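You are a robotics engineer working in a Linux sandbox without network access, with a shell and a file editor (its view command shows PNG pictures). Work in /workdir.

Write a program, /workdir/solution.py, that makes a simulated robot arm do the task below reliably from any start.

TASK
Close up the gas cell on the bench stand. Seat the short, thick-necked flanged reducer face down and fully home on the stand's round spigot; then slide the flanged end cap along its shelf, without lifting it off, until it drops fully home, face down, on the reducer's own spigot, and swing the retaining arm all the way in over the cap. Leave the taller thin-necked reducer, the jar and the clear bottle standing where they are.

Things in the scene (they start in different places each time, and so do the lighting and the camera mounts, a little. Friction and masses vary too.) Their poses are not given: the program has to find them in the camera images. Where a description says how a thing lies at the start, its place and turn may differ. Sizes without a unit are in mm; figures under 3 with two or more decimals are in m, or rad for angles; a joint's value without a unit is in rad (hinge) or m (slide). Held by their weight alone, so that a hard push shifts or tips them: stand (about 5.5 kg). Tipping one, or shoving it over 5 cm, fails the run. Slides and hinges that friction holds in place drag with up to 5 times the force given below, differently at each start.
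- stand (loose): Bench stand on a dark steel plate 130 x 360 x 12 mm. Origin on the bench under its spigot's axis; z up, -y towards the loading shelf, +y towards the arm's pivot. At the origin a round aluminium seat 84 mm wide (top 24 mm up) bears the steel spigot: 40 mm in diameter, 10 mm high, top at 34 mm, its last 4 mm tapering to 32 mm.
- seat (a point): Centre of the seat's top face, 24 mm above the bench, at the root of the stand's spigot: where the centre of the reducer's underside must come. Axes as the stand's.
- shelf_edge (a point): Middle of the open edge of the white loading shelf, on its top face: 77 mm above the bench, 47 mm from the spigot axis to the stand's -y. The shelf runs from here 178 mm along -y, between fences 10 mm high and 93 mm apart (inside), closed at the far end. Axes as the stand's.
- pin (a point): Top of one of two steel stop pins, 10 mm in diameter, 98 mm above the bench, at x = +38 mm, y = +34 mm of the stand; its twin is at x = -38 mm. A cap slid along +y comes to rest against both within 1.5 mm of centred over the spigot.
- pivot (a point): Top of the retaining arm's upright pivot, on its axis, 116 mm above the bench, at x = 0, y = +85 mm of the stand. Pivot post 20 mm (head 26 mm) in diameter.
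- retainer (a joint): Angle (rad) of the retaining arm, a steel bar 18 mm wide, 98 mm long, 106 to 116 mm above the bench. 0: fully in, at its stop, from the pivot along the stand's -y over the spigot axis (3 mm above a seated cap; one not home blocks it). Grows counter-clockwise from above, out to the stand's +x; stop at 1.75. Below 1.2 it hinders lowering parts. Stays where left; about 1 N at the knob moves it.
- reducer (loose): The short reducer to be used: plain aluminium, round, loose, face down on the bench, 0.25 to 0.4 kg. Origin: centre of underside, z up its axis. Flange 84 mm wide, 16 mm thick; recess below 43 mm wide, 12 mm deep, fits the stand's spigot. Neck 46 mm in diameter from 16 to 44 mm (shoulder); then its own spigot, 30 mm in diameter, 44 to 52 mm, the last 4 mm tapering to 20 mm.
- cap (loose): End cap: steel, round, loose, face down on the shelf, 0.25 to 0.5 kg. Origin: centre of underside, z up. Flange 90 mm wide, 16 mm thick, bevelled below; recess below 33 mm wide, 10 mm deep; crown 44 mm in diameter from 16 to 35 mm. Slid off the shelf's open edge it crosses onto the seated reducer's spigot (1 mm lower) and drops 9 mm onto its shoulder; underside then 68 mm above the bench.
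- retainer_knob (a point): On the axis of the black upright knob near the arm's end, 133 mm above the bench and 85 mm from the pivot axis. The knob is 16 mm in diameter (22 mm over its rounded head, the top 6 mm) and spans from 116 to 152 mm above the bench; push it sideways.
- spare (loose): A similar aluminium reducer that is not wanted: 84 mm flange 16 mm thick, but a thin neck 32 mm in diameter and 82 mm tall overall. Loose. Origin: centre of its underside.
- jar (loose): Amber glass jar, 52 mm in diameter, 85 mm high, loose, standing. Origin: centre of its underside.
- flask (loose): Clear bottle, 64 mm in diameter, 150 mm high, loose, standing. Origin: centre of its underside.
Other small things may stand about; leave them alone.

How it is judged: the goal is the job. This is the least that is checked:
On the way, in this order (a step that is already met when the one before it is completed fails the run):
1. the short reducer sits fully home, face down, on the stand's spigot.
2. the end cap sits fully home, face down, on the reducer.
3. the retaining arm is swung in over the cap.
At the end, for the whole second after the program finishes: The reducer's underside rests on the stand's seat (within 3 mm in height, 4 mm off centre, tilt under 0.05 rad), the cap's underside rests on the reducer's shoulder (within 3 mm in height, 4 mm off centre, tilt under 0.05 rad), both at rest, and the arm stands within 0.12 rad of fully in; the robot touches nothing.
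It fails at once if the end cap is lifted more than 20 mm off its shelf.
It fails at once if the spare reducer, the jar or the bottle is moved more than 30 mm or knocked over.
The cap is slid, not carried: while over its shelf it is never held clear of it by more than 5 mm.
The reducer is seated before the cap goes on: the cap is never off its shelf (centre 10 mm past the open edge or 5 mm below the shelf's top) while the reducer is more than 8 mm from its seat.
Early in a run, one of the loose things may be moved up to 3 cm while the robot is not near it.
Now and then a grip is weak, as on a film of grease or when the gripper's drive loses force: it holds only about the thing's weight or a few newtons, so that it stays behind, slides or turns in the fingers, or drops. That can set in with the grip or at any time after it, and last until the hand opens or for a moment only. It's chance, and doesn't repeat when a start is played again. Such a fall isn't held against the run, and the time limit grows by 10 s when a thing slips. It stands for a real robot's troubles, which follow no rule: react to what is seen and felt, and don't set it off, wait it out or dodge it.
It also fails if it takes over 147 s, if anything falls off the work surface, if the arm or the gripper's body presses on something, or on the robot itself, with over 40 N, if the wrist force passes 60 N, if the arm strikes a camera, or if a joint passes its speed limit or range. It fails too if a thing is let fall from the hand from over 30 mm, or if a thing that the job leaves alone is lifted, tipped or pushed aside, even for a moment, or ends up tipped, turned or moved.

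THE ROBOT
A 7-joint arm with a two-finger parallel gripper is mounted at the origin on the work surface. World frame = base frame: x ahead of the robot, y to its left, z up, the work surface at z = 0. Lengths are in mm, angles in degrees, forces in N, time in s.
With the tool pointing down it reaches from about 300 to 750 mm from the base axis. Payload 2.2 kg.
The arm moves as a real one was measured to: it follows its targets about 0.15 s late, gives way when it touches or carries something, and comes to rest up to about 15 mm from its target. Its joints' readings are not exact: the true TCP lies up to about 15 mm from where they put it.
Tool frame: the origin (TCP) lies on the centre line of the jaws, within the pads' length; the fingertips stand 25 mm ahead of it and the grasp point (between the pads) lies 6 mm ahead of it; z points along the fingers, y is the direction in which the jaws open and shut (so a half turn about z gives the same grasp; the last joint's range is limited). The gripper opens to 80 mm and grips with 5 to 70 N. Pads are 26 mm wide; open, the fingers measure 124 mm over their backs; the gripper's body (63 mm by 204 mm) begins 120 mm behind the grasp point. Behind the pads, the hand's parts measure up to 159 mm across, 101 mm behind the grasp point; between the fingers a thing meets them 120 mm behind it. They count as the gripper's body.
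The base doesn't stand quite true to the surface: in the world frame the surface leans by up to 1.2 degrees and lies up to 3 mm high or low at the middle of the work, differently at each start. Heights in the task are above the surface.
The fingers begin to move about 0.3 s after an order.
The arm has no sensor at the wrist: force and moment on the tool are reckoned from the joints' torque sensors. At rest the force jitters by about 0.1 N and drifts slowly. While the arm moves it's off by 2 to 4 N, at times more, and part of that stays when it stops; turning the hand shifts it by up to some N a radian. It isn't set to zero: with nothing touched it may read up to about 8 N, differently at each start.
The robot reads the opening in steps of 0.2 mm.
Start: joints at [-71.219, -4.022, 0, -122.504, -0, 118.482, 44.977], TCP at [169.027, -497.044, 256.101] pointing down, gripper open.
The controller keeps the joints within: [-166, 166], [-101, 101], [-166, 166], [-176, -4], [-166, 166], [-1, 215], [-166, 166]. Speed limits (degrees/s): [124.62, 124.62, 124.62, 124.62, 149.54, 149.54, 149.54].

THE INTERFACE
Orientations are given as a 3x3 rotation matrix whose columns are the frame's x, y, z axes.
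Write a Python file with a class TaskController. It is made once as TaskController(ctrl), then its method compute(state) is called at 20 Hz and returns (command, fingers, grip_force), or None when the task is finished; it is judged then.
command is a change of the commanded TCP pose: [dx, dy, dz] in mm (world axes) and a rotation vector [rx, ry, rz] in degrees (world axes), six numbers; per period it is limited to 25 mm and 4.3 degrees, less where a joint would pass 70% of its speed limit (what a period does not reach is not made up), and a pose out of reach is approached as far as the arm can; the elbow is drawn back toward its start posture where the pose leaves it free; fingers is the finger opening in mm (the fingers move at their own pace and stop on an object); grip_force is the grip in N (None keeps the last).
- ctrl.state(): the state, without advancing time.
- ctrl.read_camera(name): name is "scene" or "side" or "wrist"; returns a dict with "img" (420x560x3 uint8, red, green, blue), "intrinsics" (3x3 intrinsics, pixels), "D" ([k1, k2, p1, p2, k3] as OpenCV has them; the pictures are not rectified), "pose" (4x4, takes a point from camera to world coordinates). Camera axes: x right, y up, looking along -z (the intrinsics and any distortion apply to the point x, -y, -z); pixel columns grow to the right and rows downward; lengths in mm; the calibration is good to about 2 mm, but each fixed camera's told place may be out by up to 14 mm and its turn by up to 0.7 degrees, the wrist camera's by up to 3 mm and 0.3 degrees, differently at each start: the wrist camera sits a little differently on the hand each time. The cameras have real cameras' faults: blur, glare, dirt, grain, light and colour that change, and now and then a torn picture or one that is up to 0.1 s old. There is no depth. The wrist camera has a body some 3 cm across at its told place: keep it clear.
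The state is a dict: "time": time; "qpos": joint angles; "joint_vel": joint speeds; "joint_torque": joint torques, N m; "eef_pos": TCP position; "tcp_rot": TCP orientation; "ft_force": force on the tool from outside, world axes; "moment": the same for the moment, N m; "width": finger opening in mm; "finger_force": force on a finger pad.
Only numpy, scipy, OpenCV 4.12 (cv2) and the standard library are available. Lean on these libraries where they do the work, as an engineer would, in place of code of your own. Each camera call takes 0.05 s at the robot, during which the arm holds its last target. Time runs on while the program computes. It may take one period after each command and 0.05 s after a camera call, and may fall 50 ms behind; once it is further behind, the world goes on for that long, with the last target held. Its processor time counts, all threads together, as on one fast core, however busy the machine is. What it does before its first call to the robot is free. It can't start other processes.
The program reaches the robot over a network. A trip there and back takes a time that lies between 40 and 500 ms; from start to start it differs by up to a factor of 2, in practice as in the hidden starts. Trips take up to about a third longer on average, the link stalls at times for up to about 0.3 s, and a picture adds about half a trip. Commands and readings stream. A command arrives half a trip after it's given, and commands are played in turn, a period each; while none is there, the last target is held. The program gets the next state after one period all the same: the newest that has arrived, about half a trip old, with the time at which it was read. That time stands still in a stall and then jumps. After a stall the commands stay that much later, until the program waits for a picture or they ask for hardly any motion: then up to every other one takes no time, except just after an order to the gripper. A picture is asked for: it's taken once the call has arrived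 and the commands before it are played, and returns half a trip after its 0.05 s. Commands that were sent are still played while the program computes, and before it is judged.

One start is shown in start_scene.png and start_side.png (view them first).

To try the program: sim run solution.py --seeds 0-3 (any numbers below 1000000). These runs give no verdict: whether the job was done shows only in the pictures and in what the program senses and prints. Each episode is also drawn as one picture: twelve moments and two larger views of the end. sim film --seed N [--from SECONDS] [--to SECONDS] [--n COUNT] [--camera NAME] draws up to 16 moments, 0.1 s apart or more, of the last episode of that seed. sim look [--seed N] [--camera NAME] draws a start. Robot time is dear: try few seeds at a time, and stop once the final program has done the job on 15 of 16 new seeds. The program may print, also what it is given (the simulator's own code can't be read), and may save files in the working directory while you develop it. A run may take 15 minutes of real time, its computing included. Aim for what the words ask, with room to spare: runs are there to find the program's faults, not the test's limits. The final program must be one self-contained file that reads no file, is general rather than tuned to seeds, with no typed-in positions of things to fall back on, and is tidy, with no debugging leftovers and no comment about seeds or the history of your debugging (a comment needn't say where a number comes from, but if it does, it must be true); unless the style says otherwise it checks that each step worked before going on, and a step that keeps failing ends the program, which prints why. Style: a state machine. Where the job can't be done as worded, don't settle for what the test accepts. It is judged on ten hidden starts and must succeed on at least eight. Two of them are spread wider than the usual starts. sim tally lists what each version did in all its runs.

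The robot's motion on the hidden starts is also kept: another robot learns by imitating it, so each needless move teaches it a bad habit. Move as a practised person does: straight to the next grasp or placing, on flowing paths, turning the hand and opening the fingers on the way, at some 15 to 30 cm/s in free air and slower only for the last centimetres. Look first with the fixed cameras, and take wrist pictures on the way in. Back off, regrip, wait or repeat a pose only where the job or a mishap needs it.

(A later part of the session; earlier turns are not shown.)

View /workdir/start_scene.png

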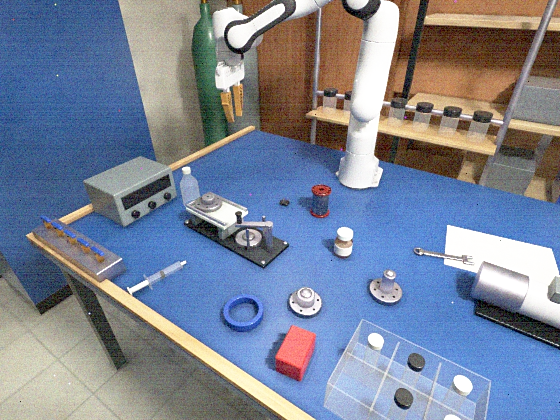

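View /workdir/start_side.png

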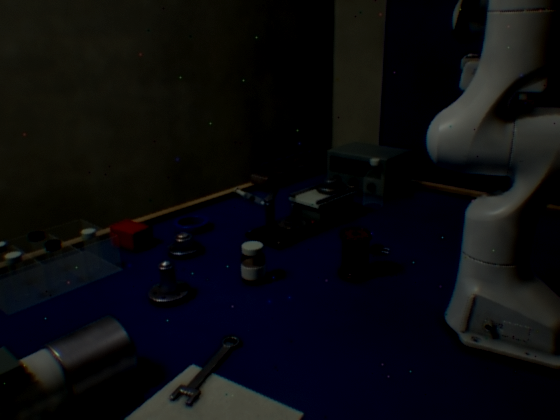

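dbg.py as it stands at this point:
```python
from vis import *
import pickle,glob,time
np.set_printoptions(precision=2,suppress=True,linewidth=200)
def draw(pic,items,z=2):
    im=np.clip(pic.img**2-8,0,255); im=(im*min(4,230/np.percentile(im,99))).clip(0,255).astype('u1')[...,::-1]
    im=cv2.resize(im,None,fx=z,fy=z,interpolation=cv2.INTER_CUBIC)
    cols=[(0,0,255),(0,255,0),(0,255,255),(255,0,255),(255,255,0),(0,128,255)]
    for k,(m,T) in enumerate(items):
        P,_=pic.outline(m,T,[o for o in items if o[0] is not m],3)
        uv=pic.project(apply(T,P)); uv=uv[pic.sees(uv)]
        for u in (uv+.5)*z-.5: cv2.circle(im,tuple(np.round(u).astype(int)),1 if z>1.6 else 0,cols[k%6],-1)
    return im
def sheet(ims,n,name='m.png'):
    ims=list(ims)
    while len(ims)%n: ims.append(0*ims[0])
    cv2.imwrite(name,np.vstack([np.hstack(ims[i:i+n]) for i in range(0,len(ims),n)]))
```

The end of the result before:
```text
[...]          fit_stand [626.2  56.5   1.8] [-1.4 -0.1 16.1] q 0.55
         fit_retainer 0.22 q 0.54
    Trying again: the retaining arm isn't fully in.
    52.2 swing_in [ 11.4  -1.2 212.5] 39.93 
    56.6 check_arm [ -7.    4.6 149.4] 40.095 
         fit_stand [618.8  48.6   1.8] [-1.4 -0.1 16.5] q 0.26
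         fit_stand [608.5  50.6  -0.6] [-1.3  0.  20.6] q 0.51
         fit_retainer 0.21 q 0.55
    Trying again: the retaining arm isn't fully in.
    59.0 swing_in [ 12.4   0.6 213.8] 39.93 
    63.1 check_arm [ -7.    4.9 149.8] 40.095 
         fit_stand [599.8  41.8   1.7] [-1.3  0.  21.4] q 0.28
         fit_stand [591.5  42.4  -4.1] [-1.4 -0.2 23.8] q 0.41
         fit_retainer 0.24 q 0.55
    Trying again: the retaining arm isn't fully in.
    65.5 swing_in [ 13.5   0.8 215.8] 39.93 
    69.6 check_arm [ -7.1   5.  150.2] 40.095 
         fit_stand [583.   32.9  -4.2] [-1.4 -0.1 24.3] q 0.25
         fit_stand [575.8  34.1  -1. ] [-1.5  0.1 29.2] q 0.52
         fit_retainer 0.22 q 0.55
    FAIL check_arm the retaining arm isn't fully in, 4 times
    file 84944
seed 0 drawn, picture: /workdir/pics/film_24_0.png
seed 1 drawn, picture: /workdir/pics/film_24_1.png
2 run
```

```bash
cd /workdir; sim film --seed 1 --from 26 --to 32 --n 12 --camera side; cat > show.py <<'E'
import sys
from dbg import *
p,l=pickle.load(open(f'data/r{sys.argv[1]}.pkl','rb'))
idx=[int(a) for a in sys.argv[2:]] or range(len(p))
sheet([cv2.resize(p[i]['img'][...,::-1],None,fx=1.7 if len(idx)<5 else 1,fy=1.7 if len(idx)<5 else 1,interpolation=cv2.INTER_CUBIC) for i in idx],2 if len(idx)<5 else 3)
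E
python3 show.py 84944 4 5 6 9
```

View /workdir/m.png

View /workdir/pics/film_24_0.png

```text
picture: /workdir/pics/part_0_1.png
```

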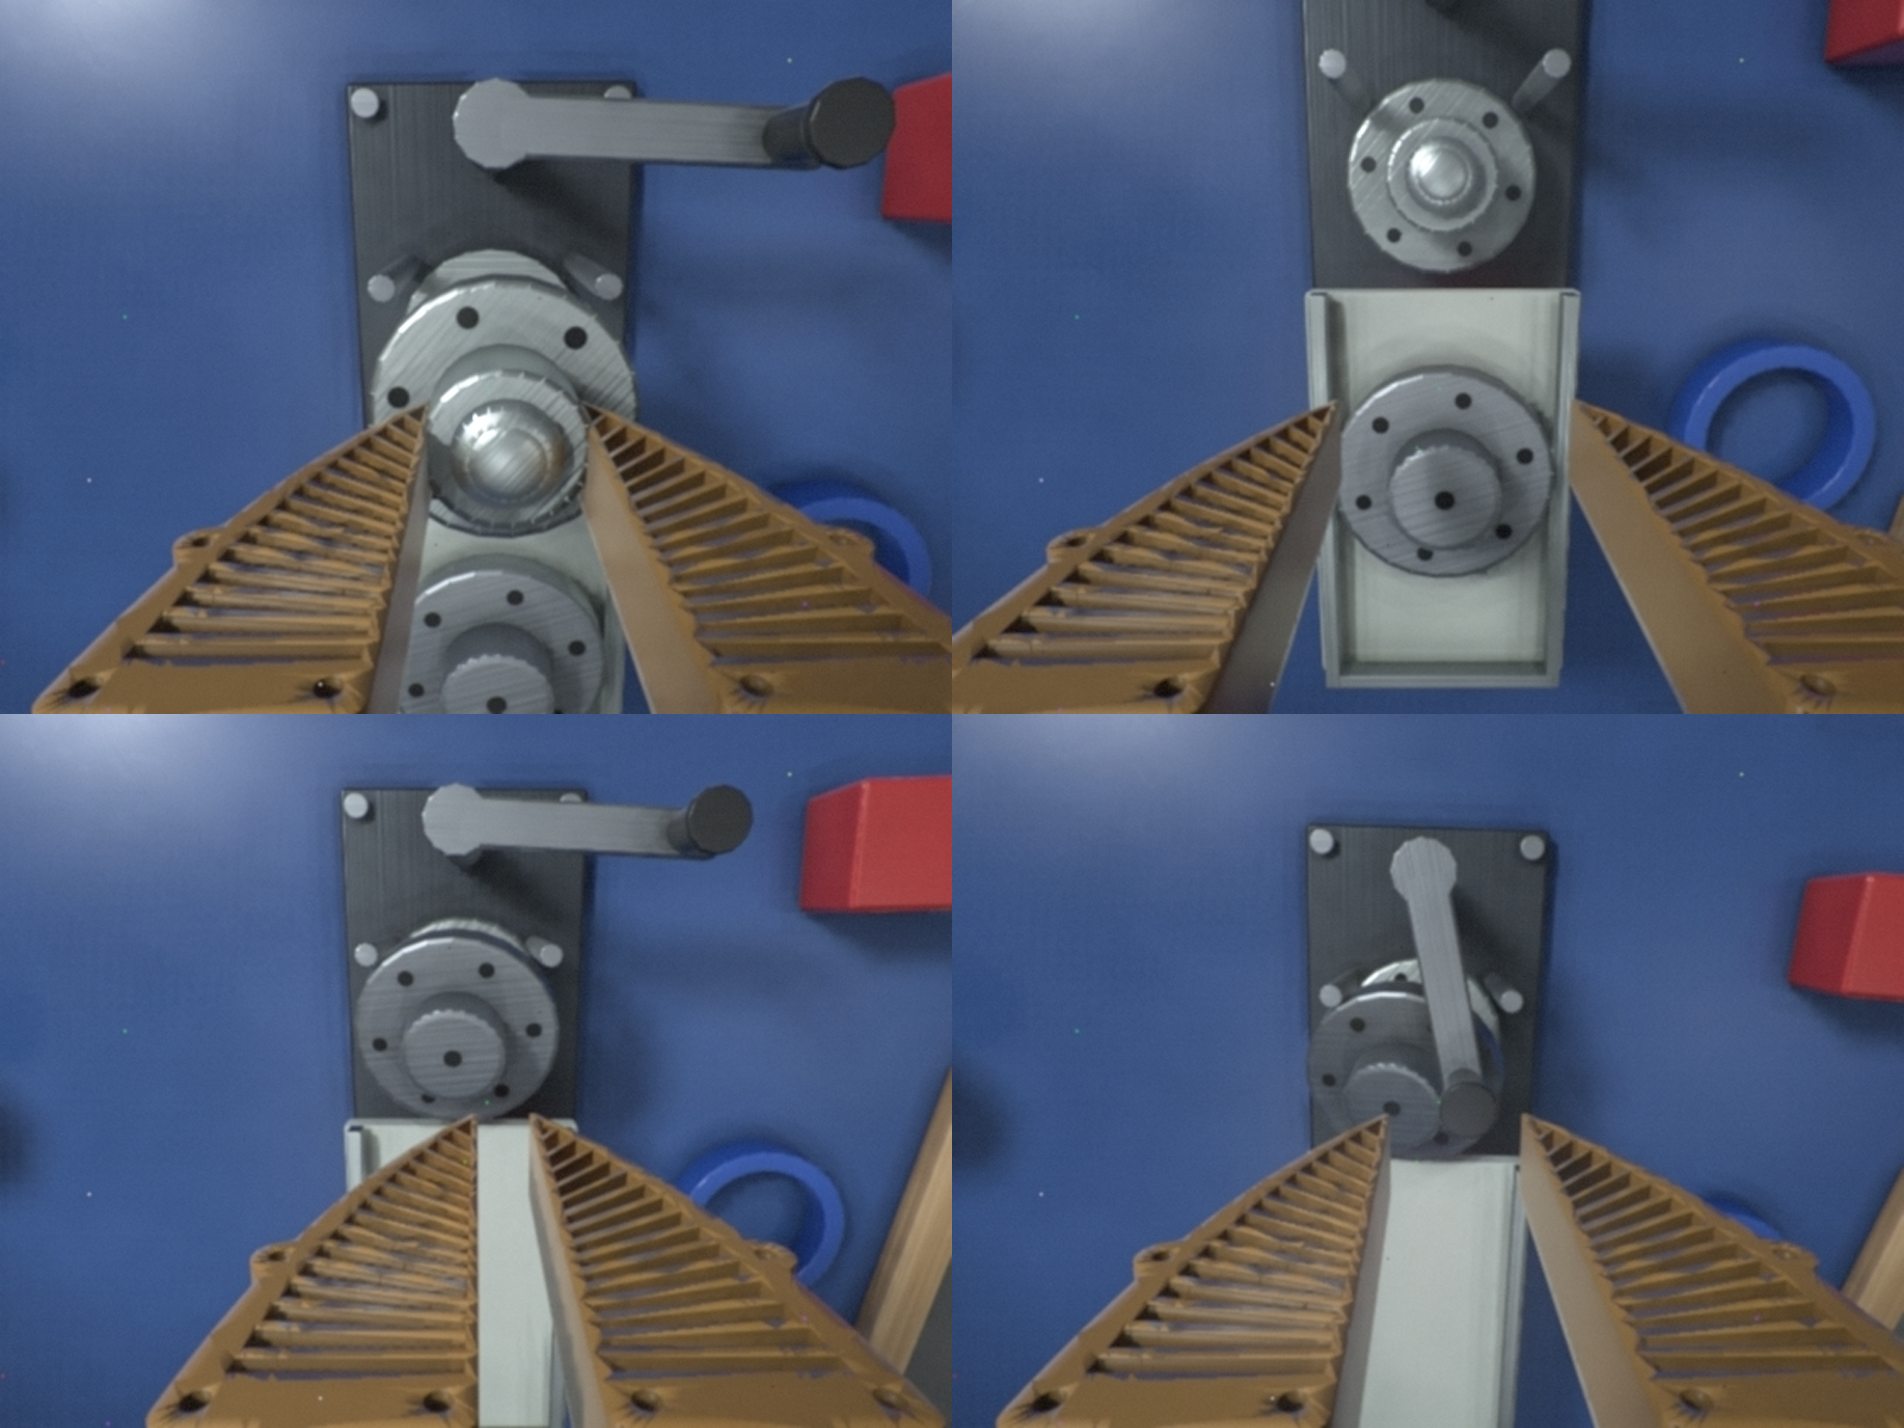

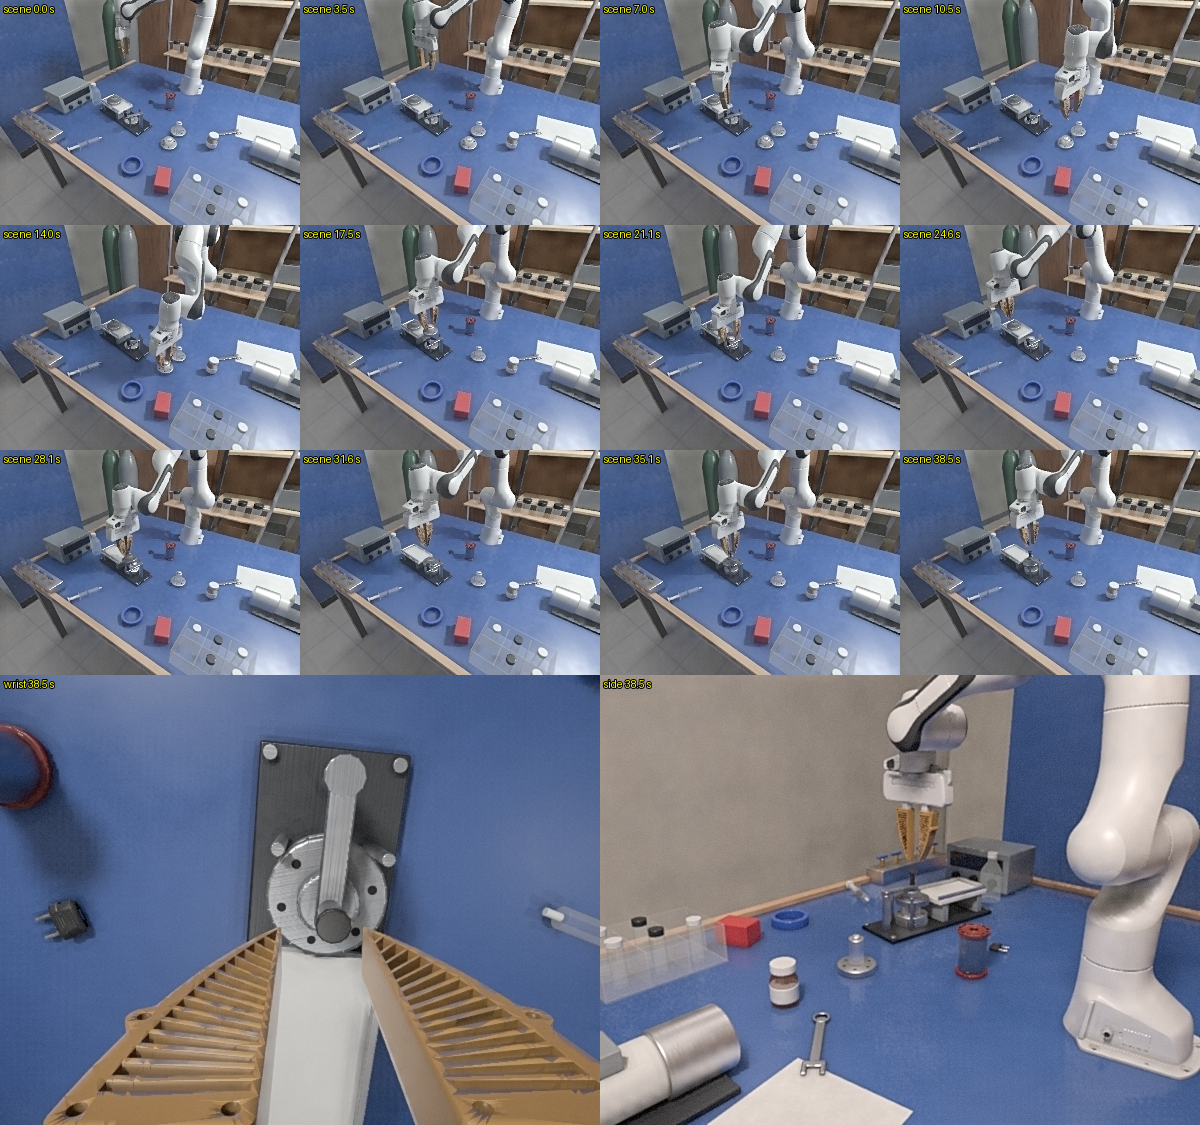

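```bash
cd /workdir; cat > lg.py <<'E'
import sys
from dbg import *
np.set_printoptions(precision=1,suppress=True,linewidth=200)
p,l=pickle.load(open(f'data/r{sys.argv[1]}.pkl','rb'))
t0,t1,n=map(float,sys.argv[2:5])
for i,(st,way,cur,S,sent,op) in enumerate(l):
    if t0<=st['time']<=t1 and i%n==0:
        print('%.2f'%st['time'],cur[:9],'ref',local(S,way[:3]),'pos',local(S,st['eef_pos']),'ax',57.3*(S[:3,:3].T@st['tcp_rot'][:,2])[:2],'F',S[:3,:3].T@st['ft_force'],'w %.1f %.1f'%(st['width'],st['finger_force']))
E
python3 lg.py 84944 25.5 31 2; echo; python3 lg.py 84944 33 36.5 3; echo;  python3 lg.py 68256 24.5 30 2; echo;python3 lg.py 68256 16.5 21 3; echo;python3 lg.py 68256 32.5 36 3
```

View /workdir/pics/part_0_1.png

```text
25.55 slide_cap ref [   1.3 -128.3  169.4] pos [  1.9 -82.4 174.1] ax [-0.   0.6] F [-3.7  6.6 -1.1] w 70.0 0.0
25.62 slide_cap ref [   0.7 -146.4  166.3] pos [  1.9 -82.3 174.1] ax [-0.   0.6] F [-3.7  6.5 -0.9] w 70.0 0.0
25.73 slide_cap ref [   0.3 -159.3  161. ] pos [  1.9 -82.4 174.1] ax [-0.   0.6] F [-3.6  6.7 -0.8] w 70.0 0.0
25.85 slide_cap ref [   0.  -165.5  152.7] pos [  1.9 -82.4 174.1] ax [-0.   0.6] F [-3.4  6.9 -1. ] w 70.0 0.0
25.95 slide_cap ref [   0.  -166.9  142.5] pos [  1.7 -84.7 174. ] ax [-0.   0.5] F [-2.6  8.1 -0.5] w 69.8 0.0
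26.01 slide_cap ref [   0.  -166.2  133.1] pos [  1.3 -88.9 173.7] ax [0.  0.5] F [-2.3  7.8 -0.3] w 66.7 0.0
26.04 slide_cap ref [   0.  -163.7  126.9] pos [  1.  -92.6 173.4] ax [0.  0.5] F [-2.1  7.3 -0.4] w 63.9 0.0
26.14 slide_cap ref [   0.  -159.4  124.4] pos [  -0.5 -109.4  172. ] ax [0.  0.3] F [-3.9  7.  -1.3] w 54.3 0.0
26.32 slide_cap ref [  -0.  -153.4  124. ] pos [  -3.9 -148.3  166.9] ax [0. 0.] F [-1.6  5.6 -0.3] w 36.0 0.0
26.43 slide_cap ref [   0.  -145.7  124. ] pos [  -5.1 -162.9  161.7] ax [-0.1  0. ] F [-2.6  4.3  0.4] w 26.1 0.0
26.55 slide_cap ref [   0.  -136.7  124. ] pos [  -5.4 -169.1  150.7] ax [-0.3  0.2] F [-3.3  3.2  0.5] w 17.0 0.0
26.60 slide_cap ref [   0.  -126.8  124. ] pos [  -4.6 -169.2  145.4] ax [-0.4  0.2] F [-2.8  4.4  0.8] w 16.3 0.0
26.70 slide_cap ref [  -0.  -116.8  124. ] pos [  -3.  -168.3  134.6] ax [-0.4  0.2] F [-3.   4.5  0.9] w 16.0 0.0
26.80 slide_cap ref [   0.  -106.8  124. ] pos [  -2.2 -167.4  126.6] ax [-0.4  0.2] F [-3.2  3.1  1.2] w 16.0 0.0
26.93 slide_cap ref [  0.  -96.8 124. ] pos [  -1.4 -163.3  121.9] ax [-0.4  0.1] F [-3.1  2.4  0.6] w 16.0 0.0
27.01 slide_cap ref [ -0.  -86.8 124. ] pos [  -0.  -158.5  121. ] ax [-0.3  0.1] F [-3.3  2.7 -1. ] w 16.0 0.0
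27.09 slide_cap ref [  0.  -77.4 124. ] pos [   1.2 -152.3  120.8] ax [-0.3  0.2] F [-3.4 -1.1 -0.9] w 16.0 2.6
27.23 slide_cap ref [  0.  -69.6 124. ] pos [   1.2 -143.7  121.2] ax [-0.3 -0. ] F [-2.7  0.4 -1.9] w 16.0 1.0
27.35 slide_cap ref [  0.  -63.9 124. ] pos [   0.7 -136.7  121.3] ax [-0.3 -0.1] F [-3.1 -0.1 -1.6] w 16.0 1.1
27.43 slide_cap ref [  0.  -59.5 124. ] pos [   0.6 -130.3  121.4] ax [-0.3 -0.1] F [-3.4  0.2 -1.7] w 16.0 1.2
27.48 slide_cap ref [ -0.  -55.5 124. ] pos [   0.6 -125.5  121.5] ax [-0.3 -0.1] F [-3.6 -0.7 -1.8] w 16.0 1.2
27.64 slide_cap ref [  0.  -51.5 124. ] pos [   1.1 -108.2  122. ] ax [-0.3 -0.1] F [-2.9  0.6 -1.4] w 16.0 1.1
27.75 slide_cap ref [  0.  -47.5 124. ] pos [  1.4 -97.1 122.2] ax [-0.2 -0.1] F [-3.1  0.9  0. ] w 16.0 1.3
27.85 slide_cap ref [  0.  -43.5 124. ] pos [  1.6 -88.3 122.9] ax [-0.2 -0.2] F [-2.7  0.   1.3] w 16.0 1.8
27.95 slide_cap ref [  0.  -39.5 124. ] pos [  2.  -82.1 125.1] ax [-0.  -0.5] F [-2.5 -0.2  1.1] w 16.0 1.8
28.05 slide_cap ref [ -0.  -35.5 124. ] pos [  1.3 -76.9 125.8] ax [-0.  -0.7] F [-2.1 -4.4  1.6] w 16.0 4.4
28.14 slide_cap ref [  0.  -31.5 124. ] pos [  1.2 -76.5 125.7] ax [ 0.1 -1.1] F [-1.5 -5.1  1.5] w 16.0 3.9
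28.23 slide_cap ref [  0.  -27.9 124. ] pos [  1.3 -76.1 125.7] ax [ 0.2 -1.4] F [-1.5 -6.7  1.6] w 16.0 4.5
28.28 slide_cap ref [  0.  -25.4 124. ] pos [  1.4 -75.7 126. ] ax [ 0.2 -1.5] F [-1.6 -7.6  2. ] w 16.0 4.9
28.34 slide_cap ref [  0.  -24.2 124. ] pos [  1.5 -75.  126.5] ax [ 0.3 -1.6] F [-1.6 -8.4  2.2] w 16.0 5.2
28.51 slide_cap ref [  0. -24. 124.] pos [  1.9 -72.2 128.6] ax [ 0.4 -2.1] F [ -2.2 -10.9   3.7] w 16.0 6.2
28.64 slide_cap ref [  0. -24. 124.] pos [  1.4 -65.2 128.2] ax [ 0.3 -2. ] F [-2.5 -8.8  1.9] w 16.0 5.9
28.75 slide_cap ref [  0. -24. 124.] pos [  0.9 -54.4 125.2] ax [ 0.1 -1.8] F [-3.3 -4.8  5.5] w 16.0 4.9
28.85 slide_cap ref [  0. -24. 124.] pos [  2.2 -46.4 126.3] ax [ 0.3 -1.8] F [-2.2 -0.7  0.1] w 16.0 2.0
28.94 slide_cap ref [  0. -24. 124.] pos [  2.1 -42.1 126.3] ax [ 0.2 -1.8] F [-1.6 -1.2  0.6] w 16.0 2.2
29.04 slide_cap ref [  0. -24. 124.] pos [  1.7 -38.9 126.1] ax [ 0.2 -1.7] F [-1.2 -0.3  1.7] w 16.0 2.1
29.14 slide_cap ref [  0. -24. 124.] pos [  1.6 -36.7 126.1] ax [ 0.2 -1.7] F [-0.7  0.7  0.8] w 16.0 1.8
29.20 slide_cap ref [  0. -24. 124.] pos [  1.5 -35.7 126. ] ax [ 0.1 -1.7] F [-0.6  0.8  0.4] w 16.0 1.6
29.34 slide_cap ref [  0. -24. 124.] pos [ -0.7 -33.  123.6] ax [-0.2 -1.6] F [-1.7  3.2 -1.4] w 16.0 0.6
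29.45 slide_cap ref [  0. -24. 124.] pos [ -1.9 -31.6 122.3] ax [-0.3 -1.5] F [-1.1  3.2 -1.7] w 16.0 0.7
29.55 slide_cap ref [  0. -24. 124.] pos [ -1.6 -31.4 122.3] ax [-0.2 -1.4] F [-1.1  3.3 -1.2] w 16.0 0.7
29.59 check_cap ref [  0.  -24.2 124. ] pos [ -1.5 -31.3 122.3] ax [-0.2 -1.4] F [-1.2  2.7 -1.3] w 16.0 0.7
29.69 check_cap ref [  0.  -25.6 124. ] pos [ -1.4 -31.2 122.3] ax [-0.2 -1.3] F [-1.4  2.7 -1.4] w 16.0 0.8
29.85 check_cap ref [  0.  -28.8 124. ] pos [ -1.2 -31.  122.4] ax [-0.2 -1.3] F [-1.5  2.3 -1.4] w 16.0 0.9
29.94 check_cap ref [  0.  -33.3 124.9] pos [ -1.1 -30.9 122.4] ax [-0.1 -1.3] F [-1.7  2.3 -1.3] w 16.0 0.9
30.03 check_cap ref [  0.  -37.3 129.3] pos [ -1.1 -30.7 122.4] ax [-0.1 -1.2] F [-1.8  2.2 -1.4] w 16.0 1.0
30.13 check_cap ref [  0.1 -39.3 139.2] pos [ -1.  -30.6 122.4] ax [-0.1 -1.2] F [-1.8  2.  -1.4] w 16.0 1.0
30.25 check_cap ref [  0.8 -39.1 153.2] pos [ -0.9 -30.6 122.5] ax [-0.1 -1.2] F [-1.8  2.2 -1.3] w 16.0 1.0
30.28 check_cap ref [  3.4 -36.6 168.1] pos [ -0.9 -30.5 122.5] ax [-0.1 -1.2] F [-1.8  2.  -1.4] w 16.0 1.0
30.38 check_cap ref [  7.9 -32.1 182.2] pos [ -0.9 -30.4 122.5] ax [-0.1 -1.1] F [-1.6  2.1 -1.4] w 16.0 1.1
30.55 check_cap ref [ 13.3 -26.7 194.8] pos [ -1.1 -31.4 122.4] ax [-0.1 -0.9] F [-1.8  4.7 -1.7] w 16.0 0.5
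30.65 check_cap ref [ 17.4 -22.6 204.1] pos [ -1.1 -33.5 122.6] ax [-0.  -0.6] F [-2.4  6.6 -1.4] w 16.0 0.1
30.75 check_cap ref [ 19.5 -20.5 208.8] pos [ -0.7 -37.1 124.4] ax [ 0.  -0.4] F [-2.7  7.6 -2.1] w 16.0 0.0
30.84 check_cap ref [ 20.  -20.  209.9] pos [  0.3 -40.6 128.7] ax [ 0.  -0.2] F [-1.9  6.4 -2.8] w 16.0 0.0
30.84 check_cap ref [ 20. -20. 210.] pos [  0.3 -40.6 128.7] ax [ 0.  -0.2] F [-1.9  6.4 -2.8] w 16.0 0.0
30.94 check_cap ref [ 20. -20. 210.] pos [  1.7 -42.6 138.6] ax [ 0.  -0.2] F [-2.3  4.7 -3.8] w 16.0 0.0

33.02 slide_cap ref [  0.  -41.2 124.1] pos [  8.1 -32.6 192.2] ax [-0.6 -0.1] F [-3.6  5.8  2.2] w 16.0 0.0
33.19 slide_cap ref [  0.  -40.7 124. ] pos [  1.4 -46.4 170.1] ax [-0.7  0. ] F [-3.6  4.9  1.3] w 16.0 0.0
33.37 slide_cap ref [ -0.  -51.2 124. ] pos [ -1.4 -50.  153.1] ax [-0.5  0.1] F [-3.2  4.3  1.7] w 16.0 0.0
33.51 slide_cap ref [  0.  -61.7 124. ] pos [ -2.6 -50.4 136.7] ax [-0.5  0.1] F [-3.9  5.1  0.7] w 16.0 0.0
33.64 slide_cap ref [  0.  -62.2 124. ] pos [ -2.3 -49.2 125.1] ax [-0.4  0.1] F [-4.1  3.7  0.7] w 16.0 0.0
33.73 slide_cap ref [  0.  -56.7 124. ] pos [ -1.6 -46.5 121.7] ax [-0.3  0.1] F [-3.8  3.3 -0.2] w 16.0 0.0
33.97 slide_cap ref [  0.  -50.7 124. ] pos [ -0.3 -40.8 121.4] ax [-0.2  0.1] F [-3.6  4.8 -1.3] w 16.0 0.0
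34.12 slide_cap ref [ -0.  -44.7 124. ] pos [ -0.6 -52.2 122.8] ax [-0.1 -0.1] F [-2.8  6.8 -1. ] w 16.0 0.0
34.24 slide_cap ref [  0.  -38.7 124. ] pos [ -1.8 -64.2 124. ] ax [-0.1 -0.2] F [-2.9  5.5 -0.3] w 16.0 0.0
34.42 slide_cap ref [ -0.  -32.7 124. ] pos [ -1.8 -65.9 124.3] ax [-0.1 -0.1] F [-3.6  4.4 -0.2] w 16.0 0.0
34.54 slide_cap ref [ -0.  -27.3 124. ] pos [ -1.  -59.6 124. ] ax [-0.1 -0.1] F [-3.4  3.1  0.4] w 16.0 0.0
34.71 slide_cap ref [ -0.  -24.4 124. ] pos [ -0.6 -50.9 123. ] ax [-0.2 -0.1] F [-3.6  2.7  0.2] w 16.0 0.0
34.87 slide_cap ref [ -0. -24. 124.] pos [ -0.3 -45.3 122.3] ax [-0.3 -0.1] F [-2.8  2.7 -0.4] w 16.0 0.0
35.02 slide_cap ref [ -0. -24. 124.] pos [ -0.1 -39.8 122.2] ax [-0.3 -0.1] F [-3.2  2.2  0.3] w 16.0 0.0
35.12 slide_cap ref [ -0. -24. 124.] pos [  0.  -35.6 122.3] ax [-0.3 -0.1] F [-3.   2.9  0.3] w 16.0 0.1
35.30 slide_cap ref [ -0. -24. 124.] pos [  0.2 -32.3 123.7] ax [-0.1 -0.2] F [-3.2  0.8  0.8] w 16.0 1.4
35.42 slide_cap ref [ -0. -24. 124.] pos [  0.2 -31.7 124.1] ax [-0.1 -0.3] F [-3.3 -0.4  0.8] w 16.0 1.8
35.58 check_cap ref [ -0.  -24.7 124. ] pos [  0.3 -31.6 124.1] ax [-0.  -0.4] F [-3.5 -0.4  0.9] w 16.0 1.9
35.77 check_cap ref [ -0.  -28.8 124. ] pos [  0.3 -31.6 124.1] ax [-0.  -0.4] F [-3.4 -0.3  1. ] w 16.0 1.9
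35.91 check_cap ref [  0.  -35.5 126.5] pos [  0.3 -31.6 124.1] ax [-0.  -0.4] F [-3.6 -0.3  1. ] w 16.0 1.9
36.06 check_cap ref [  0.1 -39.3 139.2] pos [  0.3 -31.6 124.1] ax [-0.  -0.4] F [-3.5 -0.2  1. ] w 16.0 1.9
36.21 check_cap ref [  1.8 -38.2 160.7] pos [  0.3 -31.7 124.1] ax [-0.  -0.4] F [-3.5 -0.4  1. ] w 16.0 1.9
36.33 check_cap ref [  7.9 -32.1 182.2] pos [  0.2 -31.8 124.1] ax [-0.  -0.4] F [-3.6  0.4  0.8] w 16.0 1.6

24.50 slide_cap ref [  -0.  -176.7  124. ] pos [  -4.  -204.   148.5] ax [-0.4  0.3] F [-2.7 -8.8 -2.5] w 16.0 0.0
24.57 slide_cap ref [  -0. -167.  124.] pos [  -3.3 -203.7  146.9] ax [-0.4  0.3] F [-2.7 -8.  -1.8] w 16.0 0.0
24.68 slide_cap ref [  -0. -157.  124.] pos [  -2.2 -203.5  145.4] ax [-0.3  0.3] F [-3.3 -8.  -0.3] w 16.0 0.0
24.79 slide_cap ref [   0. -147.  124.] pos [  -2.1 -203.2  136.8] ax [-0.3  0.2] F [-3.5 -7.8 -0.7] w 16.0 0.0
24.90 slide_cap ref [   0. -137.  124.] pos [  -2.4 -201.7  126.1] ax [-0.4  0.2] F [-3.4 -8.8 -2.4] w 16.0 0.0
24.99 slide_cap ref [   0. -127.  124.] pos [  -2.  -198.   121.2] ax [-0.4  0.3] F [-3.5 -9.6 -2.9] w 16.0 0.0
25.09 slide_cap ref [  -0. -117.  124.] pos [   0.2 -192.1  120.3] ax [-0.3  0.4] F [-3.  -9.9 -4. ] w 16.0 0.0
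25.21 slide_cap ref [   0. -107.  124.] pos [   1.5 -185.5  120.7] ax [-0.3  0.1] F [ -3.1 -12.2  -5.2] w 16.0 1.1
25.31 slide_cap ref [  0. -97. 124.] pos [   1.4 -178.3  120.8] ax [-0.3 -0. ] F [ -3.  -12.6  -4.3] w 16.0 1.3
25.40 slide_cap ref [  0. -87. 124.] pos [   1.3 -169.4  121.1] ax [-0.4 -0. ] F [ -2.  -12.7  -4.4] w 16.0 1.3
25.50 slide_cap ref [  0.  -77.6 124. ] pos [   1.3 -158.4  121.3] ax [-0.4 -0. ] F [ -2.6 -12.1  -3.5] w 16.0 1.2
25.61 slide_cap ref [ -0.  -69.8 124. ] pos [   1.4 -147.   121.6] ax [-0.4 -0. ] F [ -2.  -12.6  -3.8] w 16.0 1.2
25.69 slide_cap ref [  0. -64. 124.] pos [   1.4 -138.9  121.8] ax [-0.3 -0.1] F [ -2.3 -12.9  -2.9] w 16.0 1.3
25.78 slide_cap ref [  0.  -59.6 124. ] pos [   1.6 -130.2  122. ] ax [-0.3 -0.1] F [ -2.4 -12.6  -1.9] w 16.0 1.3
25.78 slide_cap ref [ -0.  -55.6 124. ] pos [   1.6 -130.2  122. ] ax [-0.3 -0.1] F [ -2.4 -12.6  -1.9] w 16.0 1.3
25.97 slide_cap ref [  0.  -51.6 124. ] pos [   1.8 -112.3  122.4] ax [-0.2 -0.1] F [ -2.  -13.6  -1.8] w 16.0 1.4
26.06 slide_cap ref [  0.  -47.6 124. ] pos [   1.8 -103.2  122.6] ax [-0.2 -0.2] F [ -2.1 -13.1  -1.1] w 16.0 1.5
26.21 slide_cap ref [  0.  -43.6 124. ] pos [  1.9 -88.9 123.3] ax [-0.1 -0.2] F [ -2.4 -14.9  -1.4] w 16.0 2.0
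26.30 slide_cap ref [  0.  -39.6 124. ] pos [  2.3 -82.7 125.2] ax [ 0.  -0.5] F [ -2.6 -15.9  -1. ] w 16.0 2.7
26.38 slide_cap ref [  0.  -35.6 124. ] pos [  1.9 -78.5 126.1] ax [ 0.  -0.6] F [ -2.  -15.9  -3.5] w 16.0 2.6
26.51 slide_cap ref [ -0.  -31.6 124. ] pos [  1.6 -77.  125.7] ax [ 0.2 -1.1] F [ -2.6 -20.4  -1.4] w 16.0 4.3
26.58 slide_cap ref [ -0. -28. 124.] pos [  1.7 -76.6 125.7] ax [ 0.2 -1.3] F [ -3.  -21.8  -1. ] w 16.0 4.9
26.68 slide_cap ref [ -0.  -25.4 124. ] pos [  2.  -75.7 126.4] ax [ 0.3 -1.5] F [ -3.3 -23.1  -0.7] w 16.0 5.5
26.81 slide_cap ref [ -0.  -24.3 124. ] pos [  2.6 -73.6 127.9] ax [ 0.4 -1.8] F [ -2.9 -24.8  -0.1] w 16.0 6.1
26.90 slide_cap ref [  0. -24. 124.] pos [  2.4 -69.6 128.1] ax [ 0.4 -1.8] F [ -2.5 -17.8  -3.6] w 16.0 1.7
26.92 slide_cap ref [ -0. -24. 124.] pos [  2.1 -67.7 127.6] ax [ 0.4 -1.8] F [ -2.4 -16.9  -4. ] w 16.0 1.8
26.92 slide_cap ref [ -0. -24. 124.] pos [  2.1 -67.7 127.6] ax [ 0.4 -1.8] F [ -2.4 -16.9  -4. ] w 16.0 1.8
27.21 slide_cap ref [ -0. -24. 124.] pos [  2.4 -47.5 127.1] ax [ 0.3 -1.6] F [ -1.9 -16.4  -0.8] w 16.0 2.9
27.31 slide_cap ref [ -0. -24. 124.] pos [  2.2 -45.2 127.3] ax [ 0.3 -1.6] F [ -1.1 -17.2  -1.1] w 16.0 3.1
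27.41 slide_cap ref [ -0. -24. 124.] pos [  2.2 -42.9 127.4] ax [ 0.3 -1.6] F [ -1.1 -17.4  -0.2] w 16.0 3.3
27.49 slide_cap ref [ -0. -24. 124.] pos [  2.2 -41.1 127.5] ax [ 0.3 -1.6] F [ -1.1 -17.1   0. ] w 16.0 3.4
27.57 slide_cap ref [ -0. -24. 124.] pos [  2.1 -40.2 127.7] ax [ 0.3 -1.6] F [ -1.3 -17.    0. ] w 16.0 3.3
27.72 slide_cap ref [ -0. -24. 124.] pos [  2.  -40.1 127.6] ax [ 0.3 -1.6] F [ -1.2 -17.1  -0.3] w 16.0 3.3
27.81 slide_cap ref [ -0.  -23.6 124. ] pos [  2.  -40.1 127.6] ax [ 0.3 -1.6] F [ -1.2 -17.2  -0. ] w 16.0 3.3
27.92 slide_cap ref [ -0.  -21.7 124. ] pos [  2.  -40.1 127.6] ax [ 0.3 -1.6] F [ -1.3 -17.2   0. ] w 16.0 3.3
27.94 slide_cap ref [  0.  -18.8 124. ] pos [  2.  -40.1 127.6] ax [ 0.3 -1.6] F [ -1.2 -17.3  -0.2] w 16.0 3.3
28.04 slide_cap ref [  0.  -16.7 124. ] pos [  2.  -40.1 127.6] ax [ 0.3 -1.6] F [ -1.2 -17.2  -0.1] w 16.0 3.3
28.18 slide_cap ref [  0. -16. 124.] pos [  2.  -40.1 127.6] ax [ 0.3 -1.6] F [ -1.3 -17.2  -0. ] w 16.0 3.3
28.27 slide_cap ref [  0. -16. 124.] pos [  2.  -40.  127.7] ax [ 0.3 -1.6] F [ -1.3 -17.2  -0.1] w 16.0 3.3
28.40 slide_cap ref [  0. -16. 124.] pos [  2.  -40.  127.6] ax [ 0.3 -1.6] F [ -1.3 -17.2  -0.1] w 16.0 3.3
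28.42 slide_cap ref [  0. -16. 124.] pos [  2.  -40.1 127.6] ax [ 0.3 -1.6] F [ -1.5 -17.1   0.1] w 16.0 3.3
28.42 slide_cap ref [  0. -16. 124.] pos [  2.  -40.1 127.6] ax [ 0.3 -1.6] F [ -1.5 -17.1   0.1] w 16.0 3.3
28.68 slide_cap ref [  0. -16. 124.] pos [  2.1 -39.3 127.7] ax [ 0.3 -1.6] F [ -1.2 -17.5  -0.1] w 16.0 3.4
28.80 check_cap ref [  0. -16. 124.] pos [  0.8 -33.3 125.8] ax [ 0.1 -1.5] F [ -1.3 -10.6  -3.1] w 16.0 0.2
28.88 check_cap ref [  0.  -16.7 124. ] pos [  1.  -27.3 124.6] ax [ 0.1 -1.3] F [ -3.3 -18.5  -0.5] w 16.0 5.3
29.01 check_cap ref [  0. -19. 124.] pos [  0.9 -27.8 124.9] ax [ 0.2 -1.3] F [ -2.9 -13.9  -1.6] w 16.0 2.9
29.08 check_cap ref [  0.  -23.1 124. ] pos [  1.  -27.8 125. ] ax [ 0.2 -1.3] F [ -3.  -14.1  -1.6] w 16.0 2.8
29.18 check_cap ref [  0.  -28.4 124. ] pos [  1.  -27.8 125. ] ax [ 0.2 -1.3] F [ -3.1 -14.2  -1.7] w 16.0 2.8
29.28 check_cap ref [  0.  -33.5 125. ] pos [  0.9 -27.8 124.9] ax [ 0.2 -1.3] F [ -2.9 -14.3  -1.8] w 16.0 2.8
29.36 check_cap ref [ -0.  -37.4 129.7] pos [  0.9 -27.9 124.9] ax [ 0.2 -1.3] F [ -2.9 -14.3  -1.7] w 16.0 2.8
29.52 check_cap ref [  0.1 -39.4 139.8] pos [  0.9 -27.8 124.9] ax [ 0.2 -1.3] F [ -3.  -14.1  -1.6] w 16.0 2.8
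29.62 check_cap ref [  0.9 -39.1 153.9] pos [  0.9 -27.8 124.9] ax [ 0.2 -1.3] F [ -3.1 -14.4  -1.7] w 16.0 2.9
29.71 check_cap ref [  3.5 -36.5 168.7] pos [  0.9 -28.  124.9] ax [ 0.2 -1.3] F [ -2.6 -13.5  -2. ] w 16.0 2.6
29.81 check_cap ref [  8.2 -31.8 182.8] pos [  0.8 -28.5 124.9] ax [ 0.2 -1.1] F [ -2.3 -11.1  -2.5] w 16.0 2.0
29.88 check_cap ref [ 13.5 -26.5 195.3] pos [  0.6 -29.5 124.9] ax [ 0.2 -0.9] F [-2.4 -9.5 -3.5] w 16.0 1.5
29.98 check_cap ref [ 17.5 -22.5 204.4] pos [ -0.1 -31.8 124.1] ax [ 0.2 -0.5] F [-2.3 -6.5 -3.2] w 16.0 0.1

16.74 seat_redu ref [  0.4  -3.7 160.4] pos [  0.6  -4.7 159.1] ax [-0.3  0. ] F [-3.4 -7.1 -5. ] w 42.9 45.0
16.92 seat_redu ref [  0.3  -3.6 157.1] pos [  0.6  -4.7 159.1] ax [-0.3  0. ] F [-3.4 -7.1 -4.9] w 42.9 45.0
17.04 seat_redu ref [  0.1  -3.5 152. ] pos [  0.6  -4.6 159.1] ax [-0.3  0. ] F [-3.5 -7.2 -4.9] w 42.9 45.0
17.16 seat_redu ref [  0.1  -3.5 144.3] pos [  0.6  -4.6 159.1] ax [-0.3  0. ] F [-3.4 -7.1 -5. ] w 42.9 45.0
17.35 seat_redu ref [  0.1  -3.5 136.1] pos [  0.6  -4.2 158.9] ax [-0.3  0. ] F [-3.1 -7.5 -5.3] w 42.9 45.0
17.49 seat_redu ref [  0.1  -3.5 127.8] pos [  0.1  -4.  157.6] ax [-0.3 -0.1] F [-2.7 -8.3 -5.1] w 42.9 45.0
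17.67 seat_redu ref [  0.1  -3.5 119.6] pos [ -0.9  -3.6 152.2] ax [-0.3 -0.4] F [-3.3 -8.4 -5.5] w 42.9 45.0
17.82 seat_redu ref [  0.1  -3.5 111.3] pos [ -1.4  -3.6 144.4] ax [-0.3 -0.5] F [-3.6 -7.2 -4.9] w 42.9 45.0
17.88 seat_redu ref [  0.1  -3.5 103.1] pos [ -1.4  -3.8 140.4] ax [-0.3 -0.5] F [-3.4 -7.1 -5.5] w 42.9 45.0
18.09 seat_redu ref [ 0.1 -3.5 94.8] pos [ -1.3  -4.  128.4] ax [-0.3 -0.5] F [-2.3 -7.4 -3.9] w 42.9 45.0
18.25 seat_redu ref [ 0.1 -3.5 86.6] pos [ -1.3  -4.  119.9] ax [-0.3 -0.6] F [-2.7 -8.  -4.7] w 42.9 45.0
18.38 seat_redu ref [ 0.1 -3.5 78.3] pos [ -1.4  -4.1 113.2] ax [-0.3 -0.6] F [-2.1 -8.5 -4.4] w 42.9 45.0
18.54 seat_redu ref [ 0.1 -3.5 70.3] pos [ -1.5  -4.1 104.1] ax [-0.3 -0.6] F [-1.7 -8.5 -3.4] w 42.9 45.0
18.67 seat_redu ref [ 0.1 -3.5 64.9] pos [-1.4 -4.2 97.6] ax [-0.3 -0.6] F [-2.3 -8.2 -4.4] w 42.9 45.0
18.79 seat_redu ref [ 0.1 -3.5 64. ] pos [-1.4 -4.2 91.5] ax [-0.3 -0.6] F [-2.4 -8.  -4.6] w 42.9 45.0
18.99 seat_redu ref [ 0.1 -3.5 64. ] pos [-1.5 -4.2 82.2] ax [-0.3 -0.6] F [-1.6 -9.  -4.7] w 42.9 45.0
19.12 seat_redu ref [ 0.1 -3.5 64. ] pos [-1.3 -4.1 75.8] ax [-0.3 -0.6] F [-0.9 -6.2 -2.6] w 42.9 45.0
19.30 seat_redu ref [ 0.1 -3.5 64. ] pos [-0.9 -2.7 70.9] ax [-0.2 -0.6] F [-6.  -6.7  7.7] w 42.9 45.0
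19.46 release_r ref [-0.  -3.4 64.7] pos [-0.9 -2.8 70.9] ax [-0.2 -0.6] F [-6.2 -6.7  8.6] w 42.9 45.0
19.61 release_r ref [-0.8 -2.9 68.9] pos [-1.  -2.8 70.8] ax [-0.2 -0.5] F [-6.2 -6.7  9.3] w 42.9 45.0
19.70 release_r ref [-1.  -2.7 70. ] pos [-0.9 -2.8 70.8] ax [-0.2 -0.5] F [-6.2 -6.8  9.3] w 42.9 45.0
19.92 release_r ref [-1.  -2.7 70. ] pos [-0.9 -2.8 70.8] ax [-0.2 -0.5] F [-6.1 -6.8  9.4] w 42.9 45.0
20.02 release_r ref [-1.  -2.7 70. ] pos [-0.9 -2.8 70.9] ax [-0.2 -0.5] F [-5.8 -6.9  7.6] w 42.9 45.0
20.20 release_r ref [-1.  -2.7 70. ] pos [-1.  -2.8 71. ] ax [-0.2 -0.5] F [-2.1 -7.9  1.4] w 44.2 7.4
20.36 check_red ref [-1.  -2.7 70.4] pos [-2.2 -2.9 70.1] ax [-0.3 -0.5] F [-1.  -8.1 -2.6] w 57.8 0.0
20.48 check_red ref [-1.  -2.7 75.8] pos [-2.7 -2.9 69.8] ax [-0.4 -0.5] F [-0.4 -8.2 -2.4] w 68.0 0.0
20.67 check_red ref [-1.  -2.7 91.3] pos [-2.7 -2.9 69.8] ax [-0.4 -0.5] F [-0.4 -8.1 -2.4] w 70.0 0.0
20.81 check_red ref [ -1.   -2.7 114. ] pos [-2.7 -2.8 69.8] ax [-0.4 -0.5] F [-0.5 -8.2 -2.5] w 70.0 0.0
20.96 check_red ref [ -1.   -3.2 137.5] pos [-2.7 -2.8 69.8] ax [-0.4 -0.5] F [-0.4 -8.2 -2.4] w 70.0 0.0

32.61 swing_in ref [ 84.9  80.7 175.1] pos [ 40.   22.1 207.1] ax [0.2 0.3] F [ -1.7 -11.9  -2.9] w 39.9 0.0
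32.82 swing_in ref [ 84.8  79.7 162.4] pos [ 57.5  48.8 203.5] ax [0.2 0.3] F [ -1.4 -10.6  -2. ] w 39.9 0.0
32.94 swing_in ref [ 83.6  72.7 154.7] pos [ 67.6  63.3 201.6] ax [0.2 0.4] F [ -0.7 -10.5  -2.6] w 39.9 0.0
33.12 swing_in ref [ 80.   58.9 153. ] pos [ 79.5  79.5 195.2] ax [0.1 0.4] F [ 1.8 -7.7 -1.2] w 39.9 0.0
33.26 swing_in ref [ 73.4  44.  153. ] pos [ 80.9  81.4 184.1] ax [-0.4  0.3] F [ 3.  -8.3 -1.6] w 39.9 0.0
33.42 swing_in ref [ 64.1  30.5 153. ] pos [ 82.8  81.6 168.9] ax [-0.5  0.4] F [ 3.6 -7.6 -1.1] w 39.9 0.0
33.52 swing_in ref [ 52.4  19.2 153. ] pos [ 83.1  80.5 160.2] ax [-0.6  0.5] F [ 2.6 -6.5 -2.3] w 39.9 0.0
33.67 swing_in ref [ 38.7  10.3 153. ] pos [ 82.4  72.7 151.9] ax [-0.5  0.3] F [ 2.9 -5.1 -2.4] w 39.9 0.6
33.86 swing_in ref [ 23.6   4.2 153. ] pos [ 81.   56.7 150. ] ax [-0.4  0.3] F [ 2.9 -5.1 -2.2] w 39.9 0.5
34.02 swing_in ref [  7.5   1.2 153. ] pos [ 73.7  39.2 150.2] ax [-0.5  0.3] F [ 2.7 -6.7 -3.6] w 40.1 0.7
34.15 swing_in ref [ -7.    0.8 153. ] pos [ 66.1  28.  150. ] ax [-0.5  0.3] F [ 3.6 -6.  -3.7] w 40.1 0.7
34.31 swing_in ref [-14.6   1.3 153. ] pos [ 54.7  16.2 149.9] ax [-0.4  0.2] F [ 3.8 -6.9 -4.5] w 40.1 0.8
34.39 swing_in ref [-15.7   1.5 153. ] pos [ 47.7  10.9 149.9] ax [-0.4  0.2] F [ 4.5 -8.1 -5.2] w 40.1 0.9
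34.58 swing_in ref [-15.7   1.5 153. ] pos [ 30.8   1.9 149.9] ax [-0.3 -0. ] F [ 3.5 -9.3 -3.4] w 40.1 1.0
34.73 swing_in ref [-15.7   1.5 153. ] pos [ 15.2  -2.7 150. ] ax [-0.3 -0.1] F [ 3.1 -9.1 -3.2] w 40.1 1.0
34.90 swing_in ref [-15.7   1.5 153. ] pos [ -2.3  -3.4 150.9] ax [-0.3 -0.1] F [  1.4 -10.   -4.2] w 40.1 0.8
35.07 check_arm ref [-15.5   1.4 153. ] pos [-10.1  -1.9 152.1] ax [ 0.2 -0.1] F [ 3.7 -9.2 -7. ] w 40.1 1.9
35.21 check_arm ref [-12.9   1.1 153.4] pos [-10.1  -1.6 151.7] ax [ 0.6 -0.1] F [ 2.7 -8.6 -5.2] w 40.1 1.6
35.33 check_arm ref [ -8.3   0.5 159.4] pos [-10.1  -1.6 151.7] ax [ 0.6 -0.1] F [ 2.7 -8.7 -5.3] w 40.1 1.6
35.52 check_arm ref [ -6.1   0.2 176.9] pos [-10.1  -1.6 151.7] ax [ 0.6 -0.1] F [ 2.7 -8.7 -5.5] w 40.1 1.6
35.61 check_arm ref [ -6.    0.2 197.7] pos [-10.1  -1.6 151.7] ax [ 0.6 -0.1] F [ 2.7 -8.8 -5.5] w 40.1 1.6
35.80 check_arm ref [ -6.    0.2 208.4] pos [-10.1  -1.6 151.7] ax [ 0.6 -0.1] F [ 2.6 -8.8 -5.5] w 40.1 1.6
35.94 check_arm ref [ -6.    0.2 210. ] pos [ -9.7  -1.6 152.2] ax [ 0.6 -0.1] F [ 0.4 -9.3 -6. ] w 40.1 0.8
```

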